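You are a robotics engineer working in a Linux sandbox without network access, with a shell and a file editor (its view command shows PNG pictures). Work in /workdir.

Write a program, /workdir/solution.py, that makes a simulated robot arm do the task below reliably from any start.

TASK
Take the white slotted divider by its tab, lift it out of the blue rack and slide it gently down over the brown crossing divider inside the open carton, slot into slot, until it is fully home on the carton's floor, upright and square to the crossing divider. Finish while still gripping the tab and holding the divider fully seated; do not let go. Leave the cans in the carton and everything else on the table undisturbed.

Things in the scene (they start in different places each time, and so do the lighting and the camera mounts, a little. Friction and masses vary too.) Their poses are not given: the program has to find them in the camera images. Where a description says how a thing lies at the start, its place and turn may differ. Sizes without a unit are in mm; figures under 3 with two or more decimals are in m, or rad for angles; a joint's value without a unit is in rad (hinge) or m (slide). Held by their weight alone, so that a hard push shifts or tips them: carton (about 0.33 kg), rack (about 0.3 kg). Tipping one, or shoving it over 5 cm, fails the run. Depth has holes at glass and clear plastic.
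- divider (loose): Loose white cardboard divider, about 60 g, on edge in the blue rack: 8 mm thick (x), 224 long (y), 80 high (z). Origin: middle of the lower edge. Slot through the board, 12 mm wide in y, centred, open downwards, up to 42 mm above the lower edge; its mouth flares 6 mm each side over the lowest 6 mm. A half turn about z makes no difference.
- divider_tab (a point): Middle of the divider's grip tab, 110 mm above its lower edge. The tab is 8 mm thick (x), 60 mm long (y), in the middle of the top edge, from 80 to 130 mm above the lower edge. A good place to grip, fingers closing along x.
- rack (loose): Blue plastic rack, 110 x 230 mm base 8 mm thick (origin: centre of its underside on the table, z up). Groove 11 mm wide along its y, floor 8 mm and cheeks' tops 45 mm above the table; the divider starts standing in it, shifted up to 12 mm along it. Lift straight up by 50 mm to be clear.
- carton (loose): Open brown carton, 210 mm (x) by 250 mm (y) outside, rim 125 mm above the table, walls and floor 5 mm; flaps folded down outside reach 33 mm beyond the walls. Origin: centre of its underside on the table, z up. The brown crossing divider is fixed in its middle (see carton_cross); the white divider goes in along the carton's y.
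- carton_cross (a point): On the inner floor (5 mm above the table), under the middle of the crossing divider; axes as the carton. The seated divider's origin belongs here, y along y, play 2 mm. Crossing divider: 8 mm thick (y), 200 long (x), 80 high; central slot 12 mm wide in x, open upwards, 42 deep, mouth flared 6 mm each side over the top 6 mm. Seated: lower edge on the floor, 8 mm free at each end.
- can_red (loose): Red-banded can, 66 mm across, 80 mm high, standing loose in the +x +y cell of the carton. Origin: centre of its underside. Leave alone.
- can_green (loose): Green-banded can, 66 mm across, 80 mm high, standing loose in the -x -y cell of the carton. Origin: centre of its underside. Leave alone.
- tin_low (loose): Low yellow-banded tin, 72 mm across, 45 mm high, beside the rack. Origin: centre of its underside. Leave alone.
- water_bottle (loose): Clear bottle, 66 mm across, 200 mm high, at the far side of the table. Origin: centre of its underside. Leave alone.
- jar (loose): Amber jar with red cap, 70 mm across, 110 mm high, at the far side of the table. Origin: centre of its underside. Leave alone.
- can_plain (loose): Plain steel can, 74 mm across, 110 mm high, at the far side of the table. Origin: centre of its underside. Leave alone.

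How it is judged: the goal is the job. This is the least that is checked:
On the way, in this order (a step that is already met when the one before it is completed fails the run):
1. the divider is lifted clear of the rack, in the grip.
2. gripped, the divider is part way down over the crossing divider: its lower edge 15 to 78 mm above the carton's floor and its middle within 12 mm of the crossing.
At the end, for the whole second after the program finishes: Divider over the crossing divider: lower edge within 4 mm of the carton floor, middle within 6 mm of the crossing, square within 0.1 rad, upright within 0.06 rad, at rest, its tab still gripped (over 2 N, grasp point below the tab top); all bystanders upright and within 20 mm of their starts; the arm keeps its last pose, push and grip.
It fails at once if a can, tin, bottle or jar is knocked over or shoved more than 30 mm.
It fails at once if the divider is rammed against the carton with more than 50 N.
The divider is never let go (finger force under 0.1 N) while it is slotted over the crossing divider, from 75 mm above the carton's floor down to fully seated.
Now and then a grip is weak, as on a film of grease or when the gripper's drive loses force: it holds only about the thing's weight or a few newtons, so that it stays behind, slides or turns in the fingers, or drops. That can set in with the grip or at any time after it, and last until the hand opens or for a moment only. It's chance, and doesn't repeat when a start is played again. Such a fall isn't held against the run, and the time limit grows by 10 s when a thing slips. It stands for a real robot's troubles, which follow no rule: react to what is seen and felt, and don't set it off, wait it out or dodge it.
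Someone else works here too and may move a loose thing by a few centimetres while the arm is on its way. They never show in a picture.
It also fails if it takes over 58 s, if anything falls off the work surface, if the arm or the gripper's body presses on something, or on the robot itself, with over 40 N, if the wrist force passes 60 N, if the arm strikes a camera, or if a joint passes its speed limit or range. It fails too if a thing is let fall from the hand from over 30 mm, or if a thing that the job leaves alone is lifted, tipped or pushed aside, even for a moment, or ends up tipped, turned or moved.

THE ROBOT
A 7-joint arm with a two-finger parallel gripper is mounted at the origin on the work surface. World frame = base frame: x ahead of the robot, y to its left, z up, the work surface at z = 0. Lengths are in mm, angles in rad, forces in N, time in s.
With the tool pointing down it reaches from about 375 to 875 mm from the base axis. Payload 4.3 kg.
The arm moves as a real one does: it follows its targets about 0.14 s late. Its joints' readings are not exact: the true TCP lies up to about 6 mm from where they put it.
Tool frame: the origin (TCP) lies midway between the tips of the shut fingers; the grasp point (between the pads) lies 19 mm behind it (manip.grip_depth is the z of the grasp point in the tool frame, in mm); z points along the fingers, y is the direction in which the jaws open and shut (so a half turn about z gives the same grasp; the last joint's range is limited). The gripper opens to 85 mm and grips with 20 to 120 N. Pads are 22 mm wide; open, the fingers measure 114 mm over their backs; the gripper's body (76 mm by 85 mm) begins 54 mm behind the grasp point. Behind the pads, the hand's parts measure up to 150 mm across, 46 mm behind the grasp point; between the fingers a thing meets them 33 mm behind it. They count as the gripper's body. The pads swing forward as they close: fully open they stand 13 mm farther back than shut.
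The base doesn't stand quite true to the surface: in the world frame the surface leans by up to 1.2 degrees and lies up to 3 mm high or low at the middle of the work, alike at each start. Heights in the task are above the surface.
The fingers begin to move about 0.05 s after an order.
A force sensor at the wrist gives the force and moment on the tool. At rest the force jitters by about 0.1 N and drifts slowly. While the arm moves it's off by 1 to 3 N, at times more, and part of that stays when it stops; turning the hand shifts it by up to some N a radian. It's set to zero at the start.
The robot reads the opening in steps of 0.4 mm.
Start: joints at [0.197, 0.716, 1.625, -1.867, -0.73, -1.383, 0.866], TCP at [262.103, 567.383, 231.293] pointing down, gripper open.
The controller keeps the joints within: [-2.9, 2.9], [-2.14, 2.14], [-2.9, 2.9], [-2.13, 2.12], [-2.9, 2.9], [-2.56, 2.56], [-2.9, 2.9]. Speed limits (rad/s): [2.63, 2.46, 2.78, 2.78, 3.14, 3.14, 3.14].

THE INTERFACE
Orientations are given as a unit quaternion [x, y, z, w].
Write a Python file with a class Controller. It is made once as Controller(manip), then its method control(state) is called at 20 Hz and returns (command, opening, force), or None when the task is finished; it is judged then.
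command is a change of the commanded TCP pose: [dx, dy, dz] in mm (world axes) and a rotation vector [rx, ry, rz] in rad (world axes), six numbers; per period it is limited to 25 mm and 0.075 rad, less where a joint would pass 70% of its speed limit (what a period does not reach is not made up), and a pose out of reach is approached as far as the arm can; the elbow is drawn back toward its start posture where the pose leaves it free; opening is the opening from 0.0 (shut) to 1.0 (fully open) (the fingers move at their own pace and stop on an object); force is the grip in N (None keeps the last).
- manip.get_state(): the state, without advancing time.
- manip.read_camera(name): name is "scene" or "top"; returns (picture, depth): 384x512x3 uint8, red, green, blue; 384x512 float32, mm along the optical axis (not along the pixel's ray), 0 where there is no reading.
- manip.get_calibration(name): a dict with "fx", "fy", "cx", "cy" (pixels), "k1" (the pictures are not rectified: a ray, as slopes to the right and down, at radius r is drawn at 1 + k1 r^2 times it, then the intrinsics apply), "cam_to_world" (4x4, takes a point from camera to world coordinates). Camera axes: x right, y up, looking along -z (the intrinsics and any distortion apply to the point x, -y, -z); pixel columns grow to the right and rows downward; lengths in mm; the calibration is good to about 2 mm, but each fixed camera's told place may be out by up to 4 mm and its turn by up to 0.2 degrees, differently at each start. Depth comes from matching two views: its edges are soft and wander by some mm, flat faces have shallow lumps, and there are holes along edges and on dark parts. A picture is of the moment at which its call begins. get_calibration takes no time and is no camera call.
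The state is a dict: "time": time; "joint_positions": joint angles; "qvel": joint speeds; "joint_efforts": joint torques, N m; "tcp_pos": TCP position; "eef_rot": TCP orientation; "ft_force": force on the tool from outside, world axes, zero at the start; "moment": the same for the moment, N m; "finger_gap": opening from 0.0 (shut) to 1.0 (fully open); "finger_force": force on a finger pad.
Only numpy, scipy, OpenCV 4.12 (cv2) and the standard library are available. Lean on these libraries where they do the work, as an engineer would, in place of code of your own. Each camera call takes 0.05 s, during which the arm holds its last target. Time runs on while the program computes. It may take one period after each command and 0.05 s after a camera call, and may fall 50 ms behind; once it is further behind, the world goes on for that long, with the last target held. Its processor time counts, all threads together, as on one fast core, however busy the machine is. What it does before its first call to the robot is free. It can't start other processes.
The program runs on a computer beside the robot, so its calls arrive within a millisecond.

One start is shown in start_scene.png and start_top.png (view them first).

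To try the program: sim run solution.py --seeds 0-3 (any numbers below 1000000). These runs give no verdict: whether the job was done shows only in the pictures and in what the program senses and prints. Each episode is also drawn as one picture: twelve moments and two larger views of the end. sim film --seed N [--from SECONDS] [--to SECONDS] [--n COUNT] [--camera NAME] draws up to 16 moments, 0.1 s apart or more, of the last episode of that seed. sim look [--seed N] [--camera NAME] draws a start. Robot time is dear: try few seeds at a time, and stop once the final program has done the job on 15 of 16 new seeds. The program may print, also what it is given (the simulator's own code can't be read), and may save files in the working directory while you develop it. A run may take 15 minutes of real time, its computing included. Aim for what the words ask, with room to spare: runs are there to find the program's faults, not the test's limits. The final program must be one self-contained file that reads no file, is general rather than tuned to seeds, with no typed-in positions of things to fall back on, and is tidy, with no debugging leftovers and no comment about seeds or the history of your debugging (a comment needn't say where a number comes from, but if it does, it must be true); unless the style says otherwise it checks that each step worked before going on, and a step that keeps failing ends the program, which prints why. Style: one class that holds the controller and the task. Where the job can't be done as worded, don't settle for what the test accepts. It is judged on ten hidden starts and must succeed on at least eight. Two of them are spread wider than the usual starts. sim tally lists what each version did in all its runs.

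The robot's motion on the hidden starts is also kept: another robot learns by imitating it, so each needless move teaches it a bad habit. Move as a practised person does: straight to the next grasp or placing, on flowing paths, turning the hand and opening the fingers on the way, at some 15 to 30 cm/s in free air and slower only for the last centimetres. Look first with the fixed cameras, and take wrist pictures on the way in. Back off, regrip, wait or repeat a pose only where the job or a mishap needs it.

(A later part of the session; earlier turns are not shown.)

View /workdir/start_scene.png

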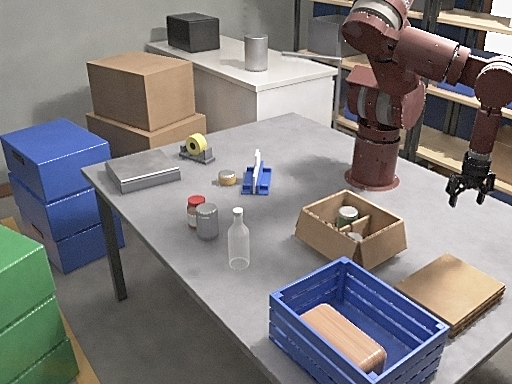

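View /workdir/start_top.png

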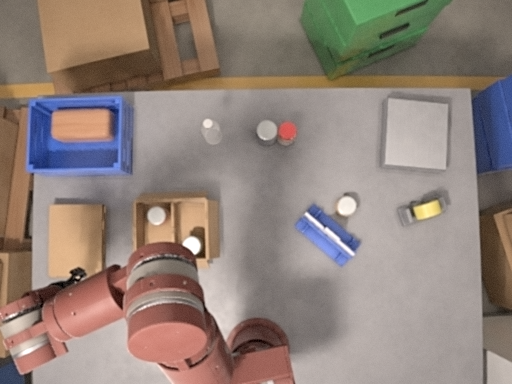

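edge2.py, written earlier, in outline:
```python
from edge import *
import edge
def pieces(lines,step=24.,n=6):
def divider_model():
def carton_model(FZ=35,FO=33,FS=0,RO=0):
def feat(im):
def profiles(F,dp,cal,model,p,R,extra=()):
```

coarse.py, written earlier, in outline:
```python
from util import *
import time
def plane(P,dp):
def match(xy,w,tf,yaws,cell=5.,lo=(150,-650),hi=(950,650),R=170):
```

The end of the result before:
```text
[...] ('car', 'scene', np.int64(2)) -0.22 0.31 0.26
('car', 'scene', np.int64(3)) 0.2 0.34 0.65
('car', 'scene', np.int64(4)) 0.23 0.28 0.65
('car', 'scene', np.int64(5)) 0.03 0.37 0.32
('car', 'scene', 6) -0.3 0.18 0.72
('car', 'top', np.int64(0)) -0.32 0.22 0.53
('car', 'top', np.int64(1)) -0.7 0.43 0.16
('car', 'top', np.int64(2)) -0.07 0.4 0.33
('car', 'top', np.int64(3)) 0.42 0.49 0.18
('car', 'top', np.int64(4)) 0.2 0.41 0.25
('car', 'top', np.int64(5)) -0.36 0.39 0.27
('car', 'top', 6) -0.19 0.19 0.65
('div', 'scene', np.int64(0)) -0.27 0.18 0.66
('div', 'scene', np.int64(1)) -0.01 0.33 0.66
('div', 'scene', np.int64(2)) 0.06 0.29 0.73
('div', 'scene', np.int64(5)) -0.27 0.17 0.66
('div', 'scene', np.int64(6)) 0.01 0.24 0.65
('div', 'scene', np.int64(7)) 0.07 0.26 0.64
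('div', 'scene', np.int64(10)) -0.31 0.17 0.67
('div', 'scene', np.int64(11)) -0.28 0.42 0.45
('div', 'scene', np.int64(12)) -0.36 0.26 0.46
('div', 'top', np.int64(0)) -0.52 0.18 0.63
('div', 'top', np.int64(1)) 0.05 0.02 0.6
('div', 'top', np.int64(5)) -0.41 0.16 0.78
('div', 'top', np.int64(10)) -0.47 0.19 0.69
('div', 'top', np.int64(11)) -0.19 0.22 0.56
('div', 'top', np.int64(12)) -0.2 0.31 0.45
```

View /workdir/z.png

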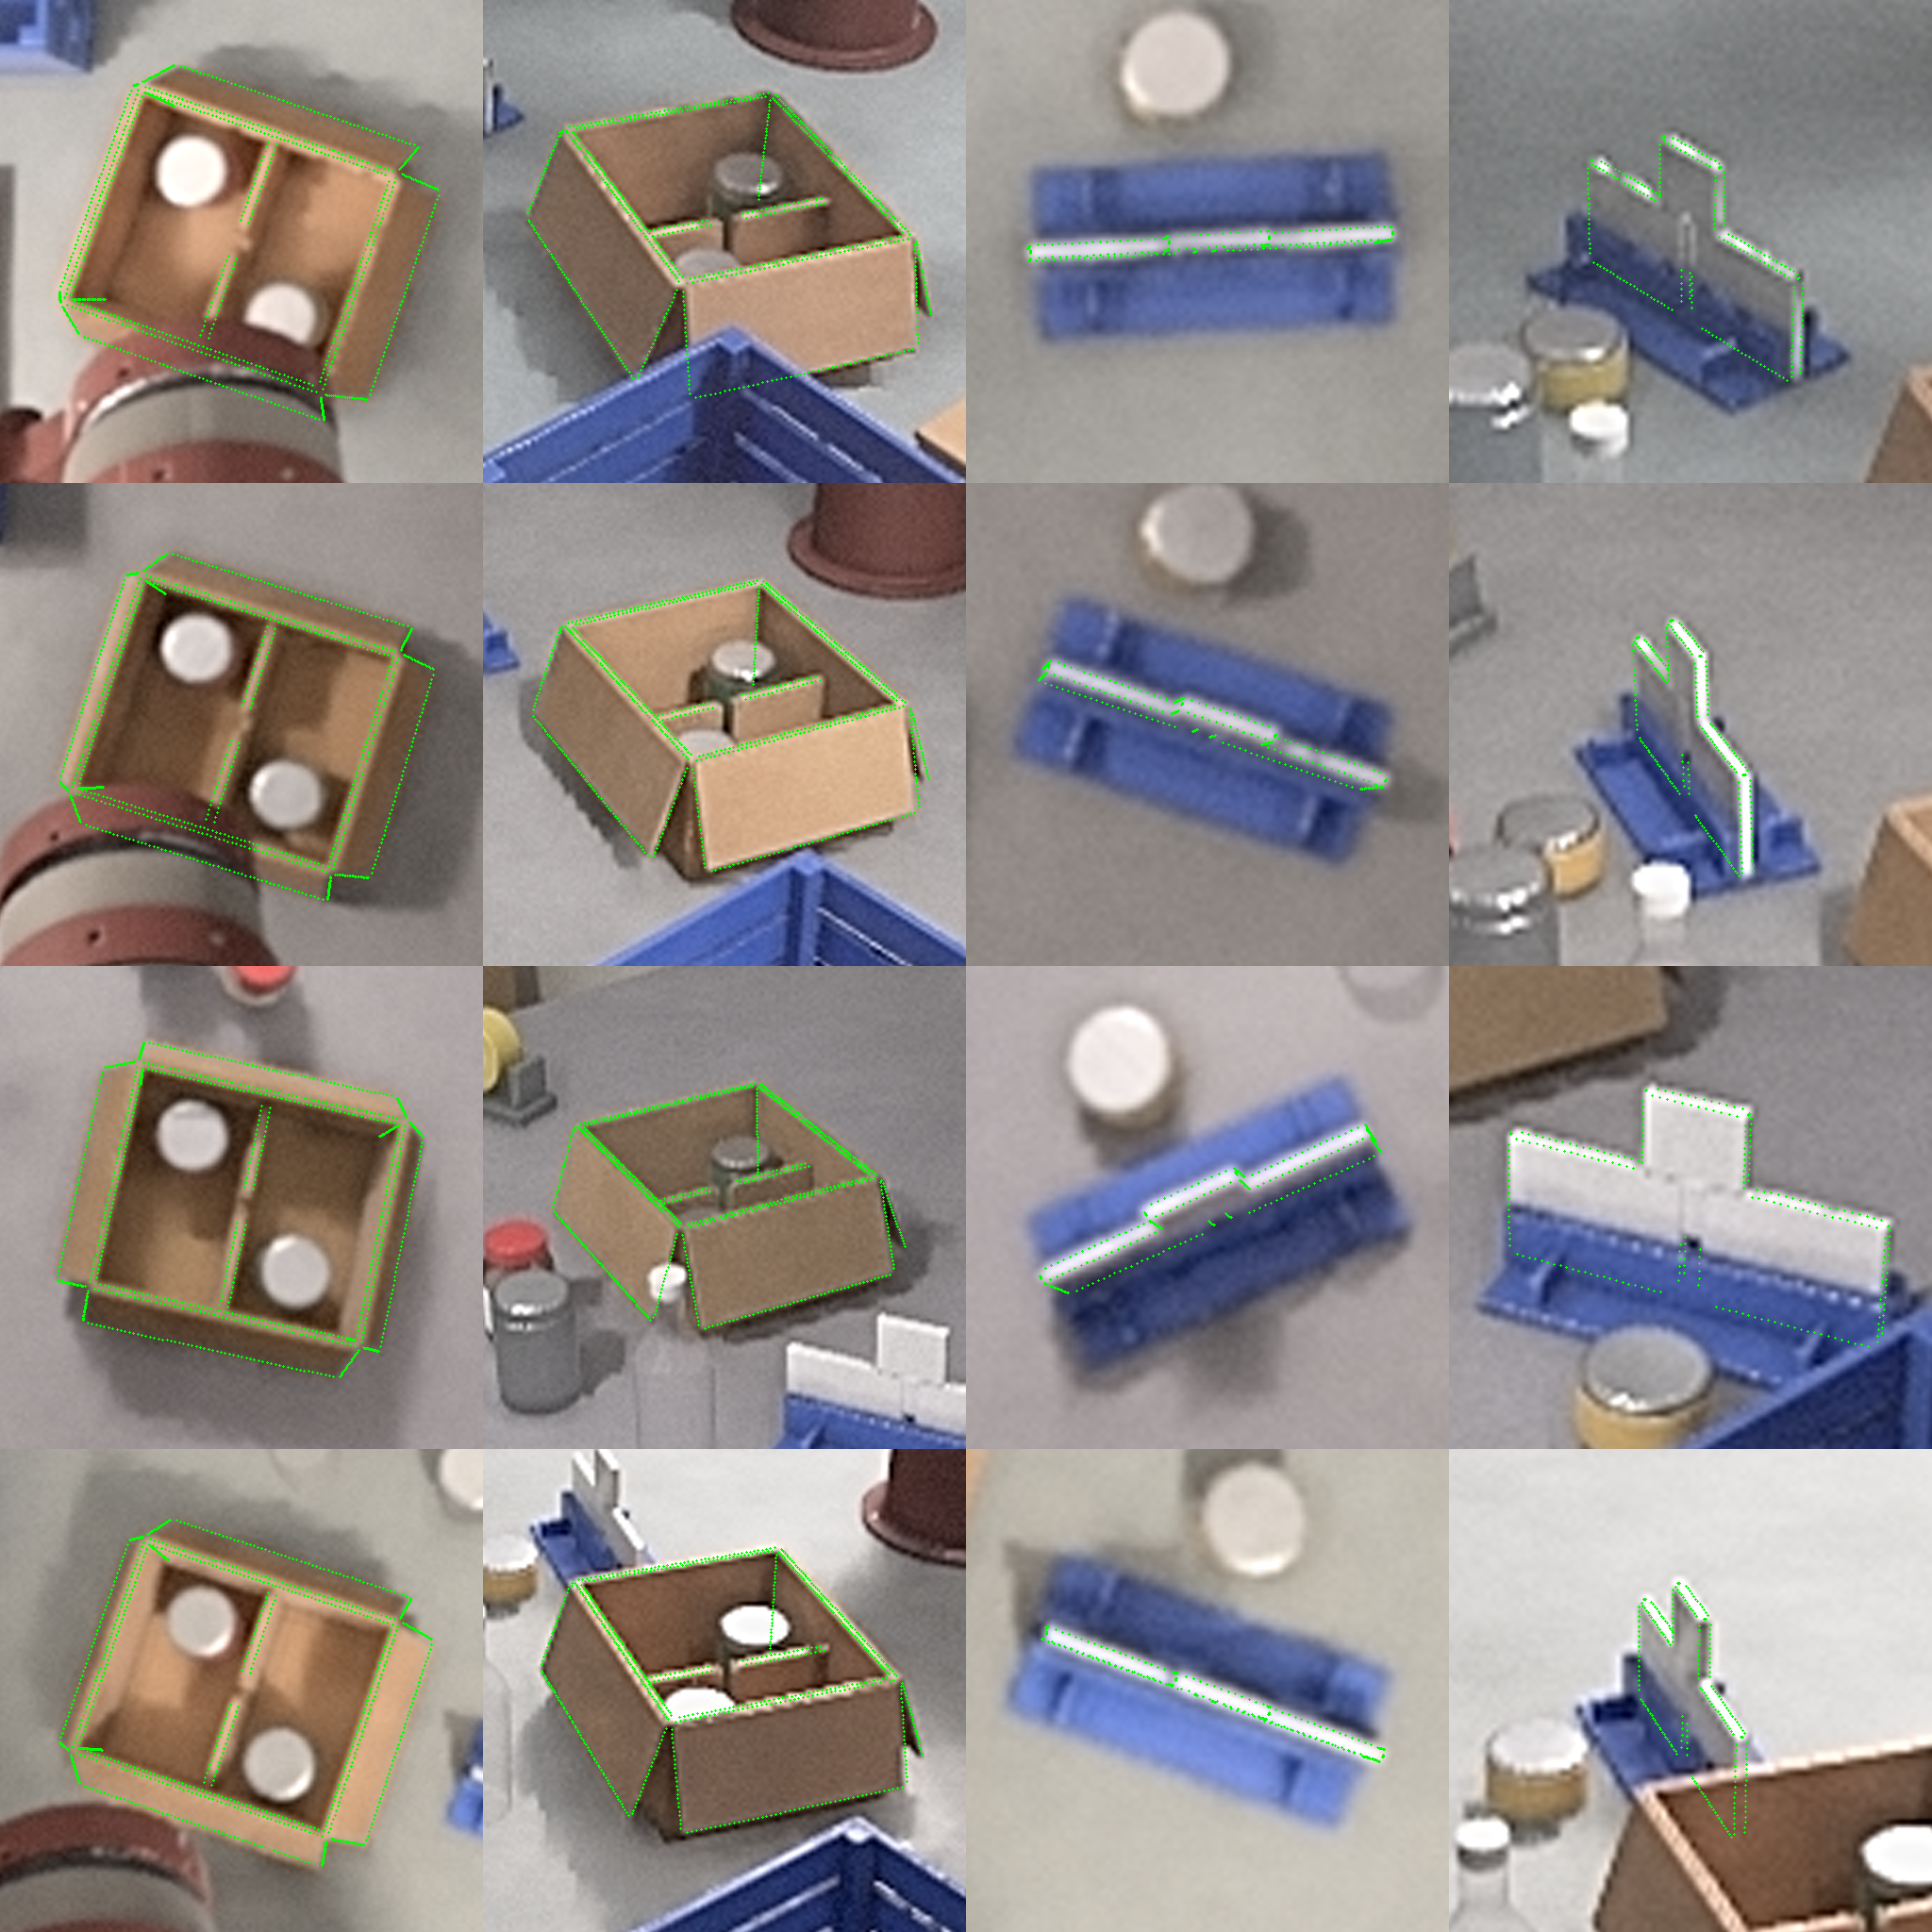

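```bash
cd /workdir; cat > cal.py <<'E'
from edge2 import *
import edge2
_p=edge2.profiles
C=pickle.load(open('coarse.pkl','rb'))
Rt=Rot.from_rotvec([.007,.004,0]).as_matrix(); z=lambda x,y:-.004*(x-550)+.007*y
D=[load(n) for n in range(12)]
acc={}
M=carton_model()
for n,d in enumerate(D):
    co=C[n][0]
    for c in('top','scene'):
        im,dp=d[c][0];F=feat(im)
        p,R,I=fit(F,dp,d[c+'_cal'],M,np.array([co[1],co[2],z(co[1],co[2])]),Rt@Rz(co[3]))
        dd,J,w,ids=_p(F,dp,d[c+'_cal'],M,p,R)
        for i,r,j in zip(ids,dd,J):
            if i<24 and (i%6<3 or c=='scene'): acc.setdefault((c,i%6,(i//6) if c=='scene' and i%6<3 else (i//6)%2),[]).append(r)
for k in sorted(acc):
    m=np.mean(acc[k],0); print(k,len(acc[k]),OFF[m.argmax()],m[12:37:2].round().astype(int))
E
python3 cal.py
cat > rough.py <<'E'
import sys; sys.path.insert(0,'/workdir')
from edge2 import *
import coarse as co, os
class Controller:
    def __init__(s,m): s.m=m; s.g=s.run(); s.log=[]; s.fr=[]; s.op=1.
    def control(s,st):
        s.st=st
        c=next(s.g,None)
        s.log.append((st,c))
        if c is None:
            pickle.dump(dict(log=s.log,fr=s.fr,cal=s.cal,est=s.est),open('/workdir/d/r%02d.pkl'%len([f for f in os.listdir('/workdir/d') if f[0]=='r']),'wb')); return None
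        return c,s.op,60
    def snap(s,tag):
        for c in('top','scene'):
            st=s.m.get_state(); s.fr.append((tag,c,st,s.m.read_camera(c)))
    def go(s,p,a,T):
        p0,a0=s.p.copy(),s.a; N=int(T*20)
        for k in range(1,N+1):
            u=k/N;u=u*u*(3-2*u); q=p0+(p-p0)*u; b=a0+(a-a0)*u
            c=np.r_[q-s.p,0,0,b-s.a]; s.p,s.a=q,b; yield c
    def wait(s,n):
        for k in range(n): yield np.zeros(6)
    def run(s):
        m=s.m; s.cal={c:m.get_calibration(c) for c in('top','scene')}
        s.snap('start'); d={f[1]:[f[3]] for f in s.fr}; d.update({c+'_cal':s.cal[c] for c in s.cal})
        ca=co.coarse(d)[0]; ra=coarse_div(d); im,dp=d['top'][0]
        Rt=Rot.from_rotvec([.007,.004,0]).as_matrix(); z=lambda x,y:-.004*(x-550)+.007*y
        pc,Rc,_=fit(feat(im),dp,s.cal['top'],carton_model(),np.array([ca[1],ca[2],z(ca[1],ca[2])]),Rt@Rz(ca[3]))
        pd,Rd,_=fit(feat(im),dp,s.cal['top'],divider_model(),np.array([ra[1],ra[2],z(ra[1],ra[2])+8]),Rt@Rz(ra[3]),[box((0,0,14),(12,120,23))])
        s.est=(pc,Rc,pd,Rd)
        s.p=s.st['tcp_pos'].copy(); y=Rot.from_quat(s.st['eef_rot']).as_matrix()[:,1]; s.a=np.arctan2(y[1],y[0]); s.op=.6
        mid=(s.p+pd+[0,0,200])/2
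        yield from s.go(pd+[0,0,200],yaw(Rd),3); s.snap('above')
        yield from s.go(pd+[0,0,145],yaw(Rd),.7); yield from s.wait(5); s.snap('pre')
        yield from s.go(pd+[0,0,91],yaw(Rd),.7); yield from s.wait(5); s.snap('around'); s.op=0
        yield from s.wait(25); s.snap('grip')
        yield from s.go(pd+[0,0,170],yaw(Rd),1); yield from s.wait(5); s.snap('lift')
        yield from s.go(pd+[0,0,235],yaw(Rd),.7);s.snap('lift2')
        yield from s.go((pd+pc)/2+[0,0,240],yaw(Rc),1.3); yield from s.wait(5);s.snap('mid')
        yield from s.go(pc+[0,0,235],yaw(Rc),1.3); yield from s.wait(8);s.snap('hover')
        yield from s.go(pc+[0,0,190],yaw(Rc),1.3); yield from s.wait(8);s.snap('in')
E
sim run rough.py --seeds 0-3
```

```text
('scene', np.int64(0), np.int64(0)) 120 -0.25 [ 2  1  1  2 17 45 48 20  2  2  1  0  0]
('scene', np.int64(0), np.int64(1)) 96 -0.5 [ 2  1  1  5 29 52 44 20  6  1  0  0  0]
('scene', np.int64(0), np.int64(2)) 120 -0.5 [ 0  0  0 10 42 63 51 20  4  3  4  3  2]
('scene', np.int64(0), np.int64(3)) 96 -0.5 [ 0  0  0 10 39 54 39 17  6  4  2  1  2]
('scene', np.int64(1), np.int64(0)) 120 -1.5 [ 3 10 33 43 29 15 11  5  2  1  1  6 10]
('scene', np.int64(1), np.int64(1)) 96 -1.5 [ 2  8 19 23 19 14  9  4  2  1  1  6 12]
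('scene', np.int64(1), np.int64(2)) 120 -0.5 [ 7  9 12 15 23 26 18 11  8  5  3  4 10]
('scene', np.int64(1), np.int64(3)) 96 -0.75 [ 6  9 12 15 22 24 19 14 11  8  5  6  9]
('scene', np.int64(2), np.int64(0)) 106 -0.25 [ 4  6  7  9 10 11 11 10  9  7  5  4  2]
('scene', np.int64(2), np.int64(1)) 90 -0.5 [ 7  8 10 11 12 13 13 12 10  8  6  4  3]
('scene', np.int64(3), np.int64(0)) 40 0.25 [11 10 11 12 12 25 51 48 24 14 13  7  3]
('scene', np.int64(3), np.int64(1)) 64 0.25 [10 12 16 22 26 26 41 46 30 19 14 10  7]
('scene', np.int64(4), np.int64(0)) 88 0.25 [ 5  7 10 12 13 30 51 49 29 20 21 19 16]
('scene', np.int64(4), np.int64(1)) 43 0.5 [13 11  9 10  9 18 41 51 34 10 11  7  4]
('scene', np.int64(5), np.int64(0)) 50 0.0 [ 7  8  9  9  9 10 14 12  9 10 11 11 10]
('top', np.int64(0), np.int64(0)) 216 -0.5 [ 7  6  8 14 22 27 24 15  5  1  1  1  1]
('top', np.int64(0), np.int64(1)) 188 -0.25 [ 1  1  3 11 22 29 27 15  3  1  1  2  1]
('top', np.int64(1), np.int64(0)) 217 -1.0 [ 5  6  9 14 16 15  9  4  2  1  1  0  0]
('top', np.int64(1), np.int64(1)) 187 -1.25 [ 8  9 11 13 13 10  7  3  1  1  0  0  0]
('top', np.int64(2), np.int64(0)) 211 -0.25 [ 5  6  8 10 11 12 12 11 10  9  8  6  5]
('top', np.int64(2), np.int64(1)) 189 0.0 [ 5  7  9 11 13 14 14 14 13 11  9  7  5]
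seed 0: ran (15.78 s, 0.43 s of it while the program computed)
  peaks (forces smoothed over 0.04 s; joint_speed as a share of its limit): {'wrist_N': 15.73, 'joint_speed': 0.76}
seed 1: ran (15.78 s, 0.43 s of it while the program computed)
  peaks (forces smoothed over 0.04 s; joint_speed as a share of its limit): {'wrist_N': 7.65, 'joint_speed': 0.29}
seed 2: ran (15.77 s, 0.42 s of it while the program computed)
  peaks (forces smoothed over 0.04 s; joint_speed as a share of its limit): {'wrist_N': 14.73, 'joint_speed': 0.76}
seed 3: ran (15.77 s, 0.42 s of it while the program computed)
  peaks (forces smoothed over 0.04 s; joint_speed as a share of its limit): {'wrist_N': 11.48, 'joint_speed': 0.54}
seed 0 drawn, picture: /workdir/pics/film_16_0.png
seed 1 drawn, picture: /workdir/pics/film_16_1.png
seed 2 drawn, picture: /workdir/pics/film_16_2.png
seed 3 drawn, picture: /workdir/pics/film_16_3.png
4 run
```

```bash
cd /workdir; cat > v3.py <<'E'
from edge2 import *
np.set_printoptions(suppress=True,linewidth=200,precision=2)
for c in('top','scene'):
  rows=[]
  for n in range(4):
    r=pickle.load(open('d/r%02d.pkl'%n,'rb')); row=[]
    for tag,cc,st,(im,dp) in r['fr']:
        if cc==c and tag in('above','around','lift','mid','hover','in'):
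            u=proj(st['tcp_pos']-[0,0,50],r['cal'][c]).round()-55
            row.append(cv2.warpAffine(im,np.array([[3,0,-u[0]*3],[0,3,-u[1]*3]]),(330,330),flags=cv2.INTER_CUBIC)[...,::-1])
    rows.append(np.hstack(row))
  cv2.imwrite(f'z{c}.png',np.vstack(rows))
r=pickle.load(open('d/r00.pkl','rb')); p=r['log'][0][0]['tcp_pos'].copy()
for i,(st,c) in enumerate(r['log']):
    if i%3==0: print('%.2f'%st['time'],st['tcp_pos'],p-st['tcp_pos'],st['ft_force'],st['moment'],'%.3f %.1f'%(st['finger_gap'],st['finger_force']),st['joint_positions'])
    if c is not None:p+=c[:3]
E
python3 v3.py
```

View /workdir/ztop.png

View /workdir/zscene.png

```text
0.00 [262.05 567.17 230.9 ] [0. 0. 0.] [0. 0. 0.] [ 0.   -0.01  0.  ] 0.999 0.0 [ 0.2   0.72  1.62 -1.87 -0.73 -1.38  0.87]
0.68 [262.13 567.23 231.19] [ 2.22 -1.98 -0.45] [ 0.13  0.23 -0.04] [0.01 0.   0.  ] 0.855 0.0 [ 0.2   0.72  1.62 -1.87 -0.73 -1.38  0.87]
0.83 [264.68 566.28 231.78] [ 6.25 -6.54 -1.47] [-0.69  0.38 -0.09] [ 0.01  0.02 -0.01] 0.609 0.0 [ 0.19  0.71  1.63 -1.87 -0.73 -1.38  0.86]
0.98 [272.94 560.65 232.06] [ 8.38 -9.6  -2.43] [0.07 0.18 0.15] [ 0.01  0.01 -0.  ] 0.600 0.0 [ 0.17  0.71  1.63 -1.87 -0.73 -1.38  0.85]
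1.13 [283.76 549.89 230.21] [ 11.29 -10.32  -1.48] [-0.86  0.39 -0.37] [0. 0. 0.] 0.600 0.0 [ 0.14  0.71  1.64 -1.89 -0.73 -1.38  0.82]
1.28 [297.93 537.76 229.09] [ 13.69 -12.05  -1.46] [0.12 0.66 0.28] [0.01 0.01 0.01] 0.600 0.0 [ 0.1   0.71  1.65 -1.9  -0.72 -1.37  0.79]
1.43 [314.71 523.87 228.08] [ 15.88 -14.01  -1.7 ] [ 1.51  1.23 -1.04] [0.01 0.01 0.  ] 0.600 0.0 [ 0.06  0.71  1.66 -1.92 -0.72 -1.37  0.76]
1.58 [333.73 507.62 226.98] [ 17.71 -15.21  -1.97] [-0.44  1.14 -0.84] [-0.    0.01  0.01] 0.600 0.0 [ 0.01  0.71  1.67 -1.93 -0.72 -1.37  0.72]
1.73 [354.35 489.72 226.38] [ 19.39 -15.94  -2.85] [-0.24  0.63 -0.46] [0.01 0.01 0.02] 0.600 0.0 [-0.04  0.71  1.68 -1.94 -0.72 -1.36  0.67]
1.88 [375.45 471.03 225.25] [ 21.53 -16.69  -3.25] [-0.72  0.95  1.22] [-0.  0. -0.] 0.600 0.0 [-0.1   0.71  1.69 -1.95 -0.72 -1.36  0.62]
2.03 [398.55 452.88 223.59] [ 22.14 -18.37  -3.15] [-0.1   0.69 -0.01] [-0.   -0.01  0.01] 0.600 0.0 [-0.15  0.72  1.69 -1.95 -0.73 -1.36  0.56]
2.18 [421.59 433.2  221.35] [ 22.82 -18.52  -2.48] [ 0.96  1.09 -0.25] [ 0.   -0.01  0.01] 0.600 0.0 [-0.2   0.73  1.7  -1.95 -0.74 -1.37  0.5 ]
2.33 [443.33 411.86 218.37] [ 24.32 -16.61  -1.03] [ 0.06 -0.01  0.23] [-0.02 -0.    0.01] 0.600 0.0 [-0.24  0.74  1.7  -1.95 -0.75 -1.38  0.44]
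2.48 [465.32 394.1  217.68] [ 24.62 -17.49  -1.81] [ 0.67  0.39 -0.4 ] [-0.01 -0.    0.01] 0.600 0.0 [-0.28  0.76  1.7  -1.94 -0.76 -1.39  0.38]
2.63 [487.68 376.44 216.78] [ 23.13 -17.28  -2.28] [0.41 0.34 0.59] [-0.   -0.01  0.  ] 0.600 0.0 [-0.32  0.77  1.69 -1.92 -0.78 -1.4   0.32]
2.78 [508.46 358.97 215.22] [ 21.31 -15.66  -1.97] [0.11 0.41 1.43] [-0.01 -0.01 -0.  ] 0.600 0.0 [-0.35  0.78  1.68 -1.9  -0.79 -1.41  0.27]
2.93 [527.19 343.63 214.06] [ 19.15 -14.18  -1.91] [-0.34  0.16  0.76] [-0.   -0.01  0.  ] 0.600 0.0 [-0.37  0.8   1.67 -1.88 -0.8  -1.42  0.22]
3.08 [543.69 330.12 213.08] [ 16.37 -12.15  -1.83] [-0.2   0.1  -0.74] [ 0.01 -0.   -0.  ] 0.600 0.0 [-0.39  0.81  1.66 -1.86 -0.81 -1.43  0.17]
3.23 [559.4  317.88 212.19] [11.05 -8.6  -1.63] [ 0.75  0.34 -0.85] [-0.02 -0.02  0.  ] 0.600 0.0 [-0.4   0.82  1.65 -1.84 -0.82 -1.44  0.13]
3.38 [570.5  309.59 210.99] [ 6.54 -5.81 -0.86] [ 0.28 -0.56 -0.32] [-0.01 -0.02  0.  ] 0.600 0.0 [-0.41  0.83  1.64 -1.82 -0.83 -1.44  0.1 ]
3.53 [576.57 304.52 210.4 ] [ 2.77 -2.66 -0.42] [-0.54  0.21 -0.2 ] [-0.01 -0.01  0.01] 0.600 0.0 [-0.41  0.83  1.63 -1.81 -0.83 -1.45  0.08]
3.78 [578.98 301.72 209.58] [ 0.36  0.14 -6.1 ] [0.05 0.82 0.05] [0.01 0.01 0.  ] 0.600 0.0 [-0.41  0.83  1.62 -1.81 -0.83 -1.45  0.07]
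3.93 [583.3  299.76 205.15] [ -3.96   2.09 -16.82] [-0.43  0.23 -0.39] [ 0.   -0.02  0.  ] 0.600 0.0 [-0.41  0.83  1.61 -1.81 -0.84 -1.44  0.07]
4.08 [582.74 299.44 188.1 ] [ -3.4    2.42 -17.09] [ 0.21 -0.02  0.31] [-0.02 -0.01 -0.01] 0.600 0.0 [-0.4   0.85  1.59 -1.83 -0.87 -1.41  0.08]
4.23 [579.07 300.48 168.41] [  0.27   1.38 -10.39] [ 0.36 -0.19 -0.72] [ 0.01  0.   -0.  ] 0.600 0.0 [-0.39  0.87  1.56 -1.85 -0.89 -1.39  0.09]
4.38 [578.61 301.82 156.85] [ 0.73  0.04 -1.87] [ 0.18  0.49 -0.04] [ 0.01  0.   -0.  ] 0.600 0.0 [-0.39  0.88  1.55 -1.86 -0.9  -1.37  0.1 ]
4.53 [578.83 302.4  154.62] [ 0.51 -0.54  0.36] [0.23 0.16 0.  ] [-0.   -0.01 -0.01] 0.600 0.0 [-0.38  0.88  1.54 -1.86 -0.91 -1.37  0.1 ]
4.78 [579.82 302.11 155.12] [-0.48 -0.25 -3.14] [0.19 0.12 0.07] [-0.01 -0.   -0.  ] 0.600 0.0 [-0.38  0.88  1.54 -1.86 -0.91 -1.36  0.1 ]
4.93 [580.25 302.4  152.53] [ -0.91  -0.54 -13.3 ] [-0.17  0.13  0.62] [0.   0.02 0.  ] 0.600 0.0 [-0.38  0.88  1.53 -1.87 -0.91 -1.35  0.1 ]
5.08 [580.95 301.71 139.87] [ -1.61   0.15 -17.63] [-0.27  0.68  0.43] [-0.   -0.01  0.  ] 0.600 0.0 [-0.37  0.89  1.51 -1.88 -0.93 -1.34  0.11]
5.23 [579.1  301.46 120.22] [  0.24   0.39 -12.86] [ 0.49  1.16 -0.55] [ 0.   -0.    0.01] 0.600 0.0 [-0.36  0.92  1.49 -1.89 -0.96 -1.32  0.12]
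5.38 [578.25 301.83 105.21] [ 1.09  0.02 -4.23] [-0.14 -0.21 -1.  ] [ 0.   -0.   -0.01] 0.600 0.0 [-0.35  0.94  1.47 -1.9  -0.98 -1.3   0.13]
5.53 [578.44 302.17 100.62] [ 0.9  -0.31  0.36] [0.35 0.19 0.35] [ 0.   -0.01 -0.01] 0.600 0.0 [-0.35  0.95  1.46 -1.9  -0.99 -1.3   0.13]
5.78 [578.94 302.45 100.85] [ 0.4  -0.59  0.13] [ 0.2   0.23 -0.13] [-0.    0.   -0.01] 0.600 0.0 [-0.35  0.94  1.46 -1.9  -0.99 -1.29  0.13]
5.93 [579.56 301.75 101.25] [-0.22  0.1  -0.27] [ 0.1   0.13 -0.17] [-0.01 -0.01 -0.  ] 0.358 0.0 [-0.35  0.94  1.46 -1.9  -0.99 -1.29  0.13]
6.08 [579.72 301.97 101.43] [-0.38 -0.11 -0.45] [ 7.08 -1.89  6.1 ] [-0.42 -1.7   0.07] 0.098 22.9 [-0.35  0.94  1.46 -1.9  -0.99 -1.29  0.13]
6.23 [579.81 302.05 101.44] [-0.48 -0.19 -0.46] [-1.26  0.26  4.98] [ 0.    0.37 -0.01] 0.084 58.9 [-0.35  0.94  1.46 -1.9  -0.99 -1.29  0.13]
6.38 [579.98 302.03 101.44] [-0.64 -0.18 -0.46] [-1.97  0.34  4.09] [ 0.03  0.51 -0.03] 0.084 58.7 [-0.35  0.94  1.46 -1.9  -0.99 -1.29  0.13]
6.53 [579.91 302.06 101.44] [-0.57 -0.21 -0.46] [-0.52  0.69  6.92] [ 0.06  0.17 -0.03] 0.084 59.1 [-0.35  0.94  1.45 -1.9  -0.99 -1.29  0.13]
6.68 [579.92 302.08 101.45] [-0.58 -0.23 -0.47] [-0.45  1.02  6.83] [ 0.14  0.17 -0.04] 0.084 59.0 [-0.35  0.94  1.45 -1.9  -0.99 -1.29  0.13]
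6.83 [579.88 302.06 101.43] [-0.54 -0.21 -0.45] [-0.04  1.15  6.92] [ 0.14  0.07 -0.05] 0.084 59.1 [-0.35  0.94  1.45 -1.9  -0.99 -1.29  0.13]
6.98 [579.85 302.06 101.43] [-0.51 -0.2  -0.45] [0.21 1.29 7.37] [ 0.15  0.01 -0.05] 0.084 59.1 [-0.35  0.94  1.45 -1.9  -0.99 -1.28  0.13]
7.23 [579.51 302.02 101.6 ] [-0.17 -0.16  4.18] [ 0.23  0.05 -0.86] [ 0.01 -0.01 -0.  ] 0.084 58.1 [-0.35  0.93  1.45 -1.9  -0.99 -1.28  0.13]
7.38 [576.74 302.32 104.35] [ 2.6  -0.46 13.7 ] [ 0.23 -0.27 -1.42] [-0.03 -0.14  0.01] 0.084 58.2 [-0.35  0.93  1.45 -1.9  -0.97 -1.28  0.12]
7.53 [576.71 303.5  118.58] [ 2.63 -1.65 15.99] [-0.17 -0.15 -1.17] [0.   0.01 0.  ] 0.084 58.2 [-0.35  0.91  1.47 -1.89 -0.95 -1.3   0.11]
7.68 [579.12 304.17 138.13] [ 0.21 -2.32 14.04] [-0.48 -0.66 -0.51] [0.07 0.18 0.01] 0.084 58.2 [-0.36  0.88  1.49 -1.87 -0.92 -1.32  0.1 ]
7.83 [579.85 302.14 155.23] [-0.52 -0.28 12.4 ] [-0.64  0.66  0.25] [-0.    0.   -0.01] 0.084 58.2 [-0.37  0.86  1.51 -1.86 -0.89 -1.34  0.09]
7.98 [579.91 301.88 169.67] [-0.57 -0.03  8.09] [-0.08  0.15  0.16] [-0.01 -0.    0.  ] 0.084 58.2 [-0.38  0.84  1.53 -1.85 -0.87 -1.36  0.08]
8.13 [579.94 302.37 178.76] [-0.6  -0.51  1.22] [ 0.37  0.33 -0.32] [-0.  0. -0.] 0.084 58.2 [-0.38  0.83  1.54 -1.84 -0.85 -1.37  0.07]
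8.28 [579.66 302.26 180.35] [-0.32 -0.4  -0.37] [-0.    0.24 -0.78] [-0.   -0.    0.01] 0.084 58.2 [-0.38  0.83  1.54 -1.84 -0.85 -1.37  0.07]
8.53 [579.07 302.37 180.25] [ 0.27 -0.51  3.33] [ 0.1   0.18 -0.7 ] [ 0.   -0.   -0.01] 0.084 58.2 [-0.38  0.83  1.54 -1.84 -0.85 -1.37  0.07]
8.68 [578.19 300.95 183.8 ] [ 1.15  0.91 15.13] [ 0.22  0.11 -2.  ] [-0.01 -0.   -0.  ] 0.084 58.2 [-0.39  0.82  1.54 -1.83 -0.84 -1.38  0.06]
8.83 [578.71 301.59 200.89] [ 0.63  0.27 18.5 ] [ 0.63 -0.37 -1.01] [0. 0. 0.] 0.084 58.2 [-0.39  0.8   1.56 -1.81 -0.81 -1.4   0.05]
8.98 [579.95 302.78 223.73] [-0.61 -0.92 13.58] [ 0.04 -0.12 -0.48] [ 0.01 -0.   -0.  ] 0.084 58.2 [-0.4   0.77  1.58 -1.79 -0.79 -1.42  0.03]
9.13 [580.4  302.39 240.43] [-1.06 -0.54  4.55] [-0.14  0.27  0.21] [-0. -0.  0.] 0.084 58.2 [-0.41  0.75  1.59 -1.77 -0.76 -1.44  0.02]
9.38 [580.34 301.32 245.92] [-1.43 -8.98 -0.97] [-0.61  0.61 -0.86] [ 0.04  0.02 -0.  ] 0.084 58.2 [-0.41  0.75  1.6  -1.76 -0.75 -1.45  0.01]
9.53 [580.2  290.2  246.16] [ -2.44 -23.25  -1.29] [-0.27  1.35 -0.77] [ 0.08 -0.01 -0.  ] 0.084 58.2 [-0.44  0.75  1.61 -1.77 -0.75 -1.45 -0.03]
9.68 [577.9  263.43 245.61] [ -1.78 -32.97  -0.85] [ 0.8   0.26 -0.35] [ 0.06 -0.   -0.01] 0.084 58.2 [-0.51  0.74  1.65 -1.82 -0.74 -1.44 -0.1 ]
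9.83 [576.55 225.73 245.93] [ -2.37 -38.11  -1.28] [0.83 0.28 0.06] [ 0.03 -0.   -0.01] 0.084 58.2 [-0.6   0.73  1.7  -1.87 -0.73 -1.43 -0.21]
9.98 [574.89 182.15 246.1 ] [ -2.71 -38.95  -1.58] [ 0.73  1.21 -1.51] [0. 0. 0.] 0.084 58.2 [-0.71  0.72  1.75 -1.92 -0.72 -1.43 -0.34]
10.13 [573.69 138.35 247.12] [ -3.38 -36.39  -2.73] [ 1.29  0.06 -0.19] [-0.02  0.01 -0.01] 0.084 58.2 [-0.82  0.73  1.81 -1.96 -0.71 -1.43 -0.48]
10.28 [572.46  98.71 247.19] [ -3.66 -30.07  -2.9 ] [ 1.87 -0.91 -0.02] [-0.02  0.01 -0.02] 0.084 58.2 [-0.91  0.74  1.86 -1.99 -0.71 -1.44 -0.61]
10.43 [570.35  66.11 246.56] [ -2.48 -18.1   -2.33] [0.39 0.05 0.35] [-0.04  0.   -0.01] 0.084 58.2 [-0.98  0.75  1.89 -2.01 -0.71 -1.45 -0.71]
10.58 [569.31  46.84 246.15] [-1.63 -3.17 -1.94] [ 0.64  0.37 -0.85] [-0.06  0.   -0.01] 0.084 58.2 [-1.02  0.76  1.9  -2.02 -0.71 -1.45 -0.78]
10.73 [568.7   42.77 245.8 ] [-1.02  0.89 -1.58] [ 0.44  0.59 -0.7 ] [-0.   -0.   -0.01] 0.084 58.2 [-1.03  0.75  1.9  -2.02 -0.71 -1.45 -0.8 ]
10.98 [567.81  42.75 245.1 ] [-0.33 -3.43 -1.06] [ 0.62  0.9  -0.43] [ 0.02 -0.   -0.01] 0.084 58.2 [-1.03  0.75  1.89 -2.02 -0.71 -1.44 -0.81]
11.13 [567.27  40.08 244.6 ] [ -0.72 -21.39  -1.43] [ 0.42  2.2  -0.65] [ 0.11 -0.   -0.  ] 0.084 58.2 [-1.03  0.74  1.89 -2.03 -0.7  -1.44 -0.82]
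11.28 [565.85  16.58 242.59] [ -0.81 -31.2   -0.8 ] [ 0.58  2.28 -0.39] [ 0.04 -0.01 -0.01] 0.084 58.2 [-1.07  0.74  1.89 -2.03 -0.7  -1.44 -0.86]
11.43 [563.78 -18.92 241.66] [ -0.6  -36.95  -1.59] [-0.22  0.12 -1.46] [ 0.02 -0.   -0.01] 0.084 58.2 [-1.14  0.74  1.9  -2.04 -0.7  -1.44 -0.91]
11.58 [561.87 -58.06 239.86] [ -0.7  -42.23  -1.64] [-0.36  1.27 -0.37] [ 0.02 -0.02 -0.01] 0.084 58.2 [-1.21  0.75  1.9  -2.04 -0.71 -1.44 -0.98]
11.73 [ 557.87 -101.15  237.01] [  1.37 -41.98  -0.58] [ 0.47 -0.13 -0.41] [ 0.01  0.01 -0.  ] 0.084 58.2 [-1.28  0.77  1.9  -2.04 -0.72 -1.45 -1.05]
11.88 [ 555.85 -142.84  235.08] [  1.74 -36.78  -0.17] [-0.55  1.28  0.76] [-0.02 -0.   -0.01] 0.084 58.2 [-1.33  0.78  1.89 -2.02 -0.74 -1.46 -1.13]
12.03 [ 554.67 -178.58  233.67] [  1.77 -26.43   0.18] [ 1.28  0.04 -0.45] [-0.05 -0.   -0.01] 0.084 58.2 [-1.38  0.8   1.87 -2.   -0.76 -1.47 -1.19]
12.18 [ 553.73 -202.58  232.67] [  2.29 -11.94   0.79] [ 0.12  0.41 -0.23] [-0.05  0.01 -0.01] 0.084 58.2 [-1.4   0.81  1.85 -1.98 -0.77 -1.48 -1.24]
12.33 [ 554.57 -212.36  232.78] [ 1.44 -2.17  0.67] [ 0.87  0.32 -0.65] [-0.01 -0.01 -0.01] 0.084 58.2 [-1.41  0.81  1.84 -1.97 -0.77 -1.48 -1.26]
12.48 [ 554.09 -215.1   232.74] [1.93 0.58 0.72] [-0.08  0.76 -0.45] [-0.01  0.01 -0.01] 0.084 58.2 [-1.41  0.8   1.83 -1.97 -0.77 -1.48 -1.26]
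12.73 [ 555.29 -216.19  234.06] [ 0.72  1.67 -0.79] [ 0.2   0.69 -0.31] [ 0.01  0.01 -0.  ] 0.084 58.2 [-1.41  0.79  1.82 -1.97 -0.77 -1.46 -1.27]
12.88 [ 556.09 -215.3   233.66] [-0.07  0.77 -3.07] [ 0.58  0.74 -0.39] [ 0.01 -0.   -0.01] 0.084 58.2 [-1.41  0.79  1.82 -1.97 -0.76 -1.46 -1.27]
13.03 [ 557.3  -214.69  231.24] [-1.28  0.17 -5.82] [ 0.24  0.67 -0.02] [ 0.01 -0.   -0.  ] 0.084 58.2 [-1.4   0.79  1.81 -1.97 -0.76 -1.45 -1.28]
13.18 [ 557.42 -213.74  226.5 ] [-1.41 -0.78 -7.9 ] [ 0.48  1.14 -0.08] [ 0.02 -0.   -0.01] 0.084 58.2 [-1.4   0.79  1.79 -1.97 -0.76 -1.44 -1.28]
13.33 [ 556.34 -214.43  219.3 ] [-0.33 -0.09 -8.34] [ 0.87  0.87 -0.51] [-0.   -0.   -0.02] 0.084 58.2 [-1.39  0.79  1.78 -1.98 -0.78 -1.42 -1.28]
13.48 [ 555.99 -214.54  211.39] [ 0.02  0.02 -8.08] [ 0.53 -1.57  0.69] [-0.42 -0.13 -0.01] 0.084 58.3 [-1.39  0.79  1.76 -1.99 -0.79 -1.41 -1.27]
13.63 [ 556.23 -214.64  203.2 ] [-0.21  0.12 -6.71] [ 1.69 -3.    1.26] [-0.74 -0.24 -0.  ] 0.084 58.4 [-1.38  0.8   1.75 -2.   -0.8  -1.39 -1.27]
13.78 [ 556.05 -214.52  196.18] [-0.04 -0.01 -4.86] [ 1.63 -3.17  1.61] [-0.75 -0.26 -0.02] 0.084 58.4 [-1.37  0.8   1.73 -2.01 -0.81 -1.38 -1.27]
13.93 [ 555.96 -214.3   191.37] [ 0.06 -0.22 -2.72] [ 1.52 -2.87  1.52] [-0.78 -0.26 -0.01] 0.084 58.4 [-1.37  0.8   1.72 -2.01 -0.81 -1.37 -1.27]
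14.08 [ 556.01 -214.14  188.89] [ 0.   -0.38 -0.43] [ 1.6  -2.92  1.68] [-0.79 -0.2   0.02] 0.084 58.5 [-1.37  0.8   1.71 -2.02 -0.81 -1.36 -1.27]
14.23 [ 556.24 -214.11  187.86] [-0.23 -0.41  0.6 ] [ 0.29 -1.07  0.23] [-0.42  0.06  0.06] 0.084 58.4 [-1.37  0.8   1.71 -2.02 -0.81 -1.36 -1.27]
14.38 [ 556.82 -214.66  188.28] [-0.8   0.14  0.18] [ 0.27  0.63 -0.39] [ 0.   -0.   -0.01] 0.084 58.2 [-1.36  0.8   1.71 -2.02 -0.81 -1.36 -1.27]
```

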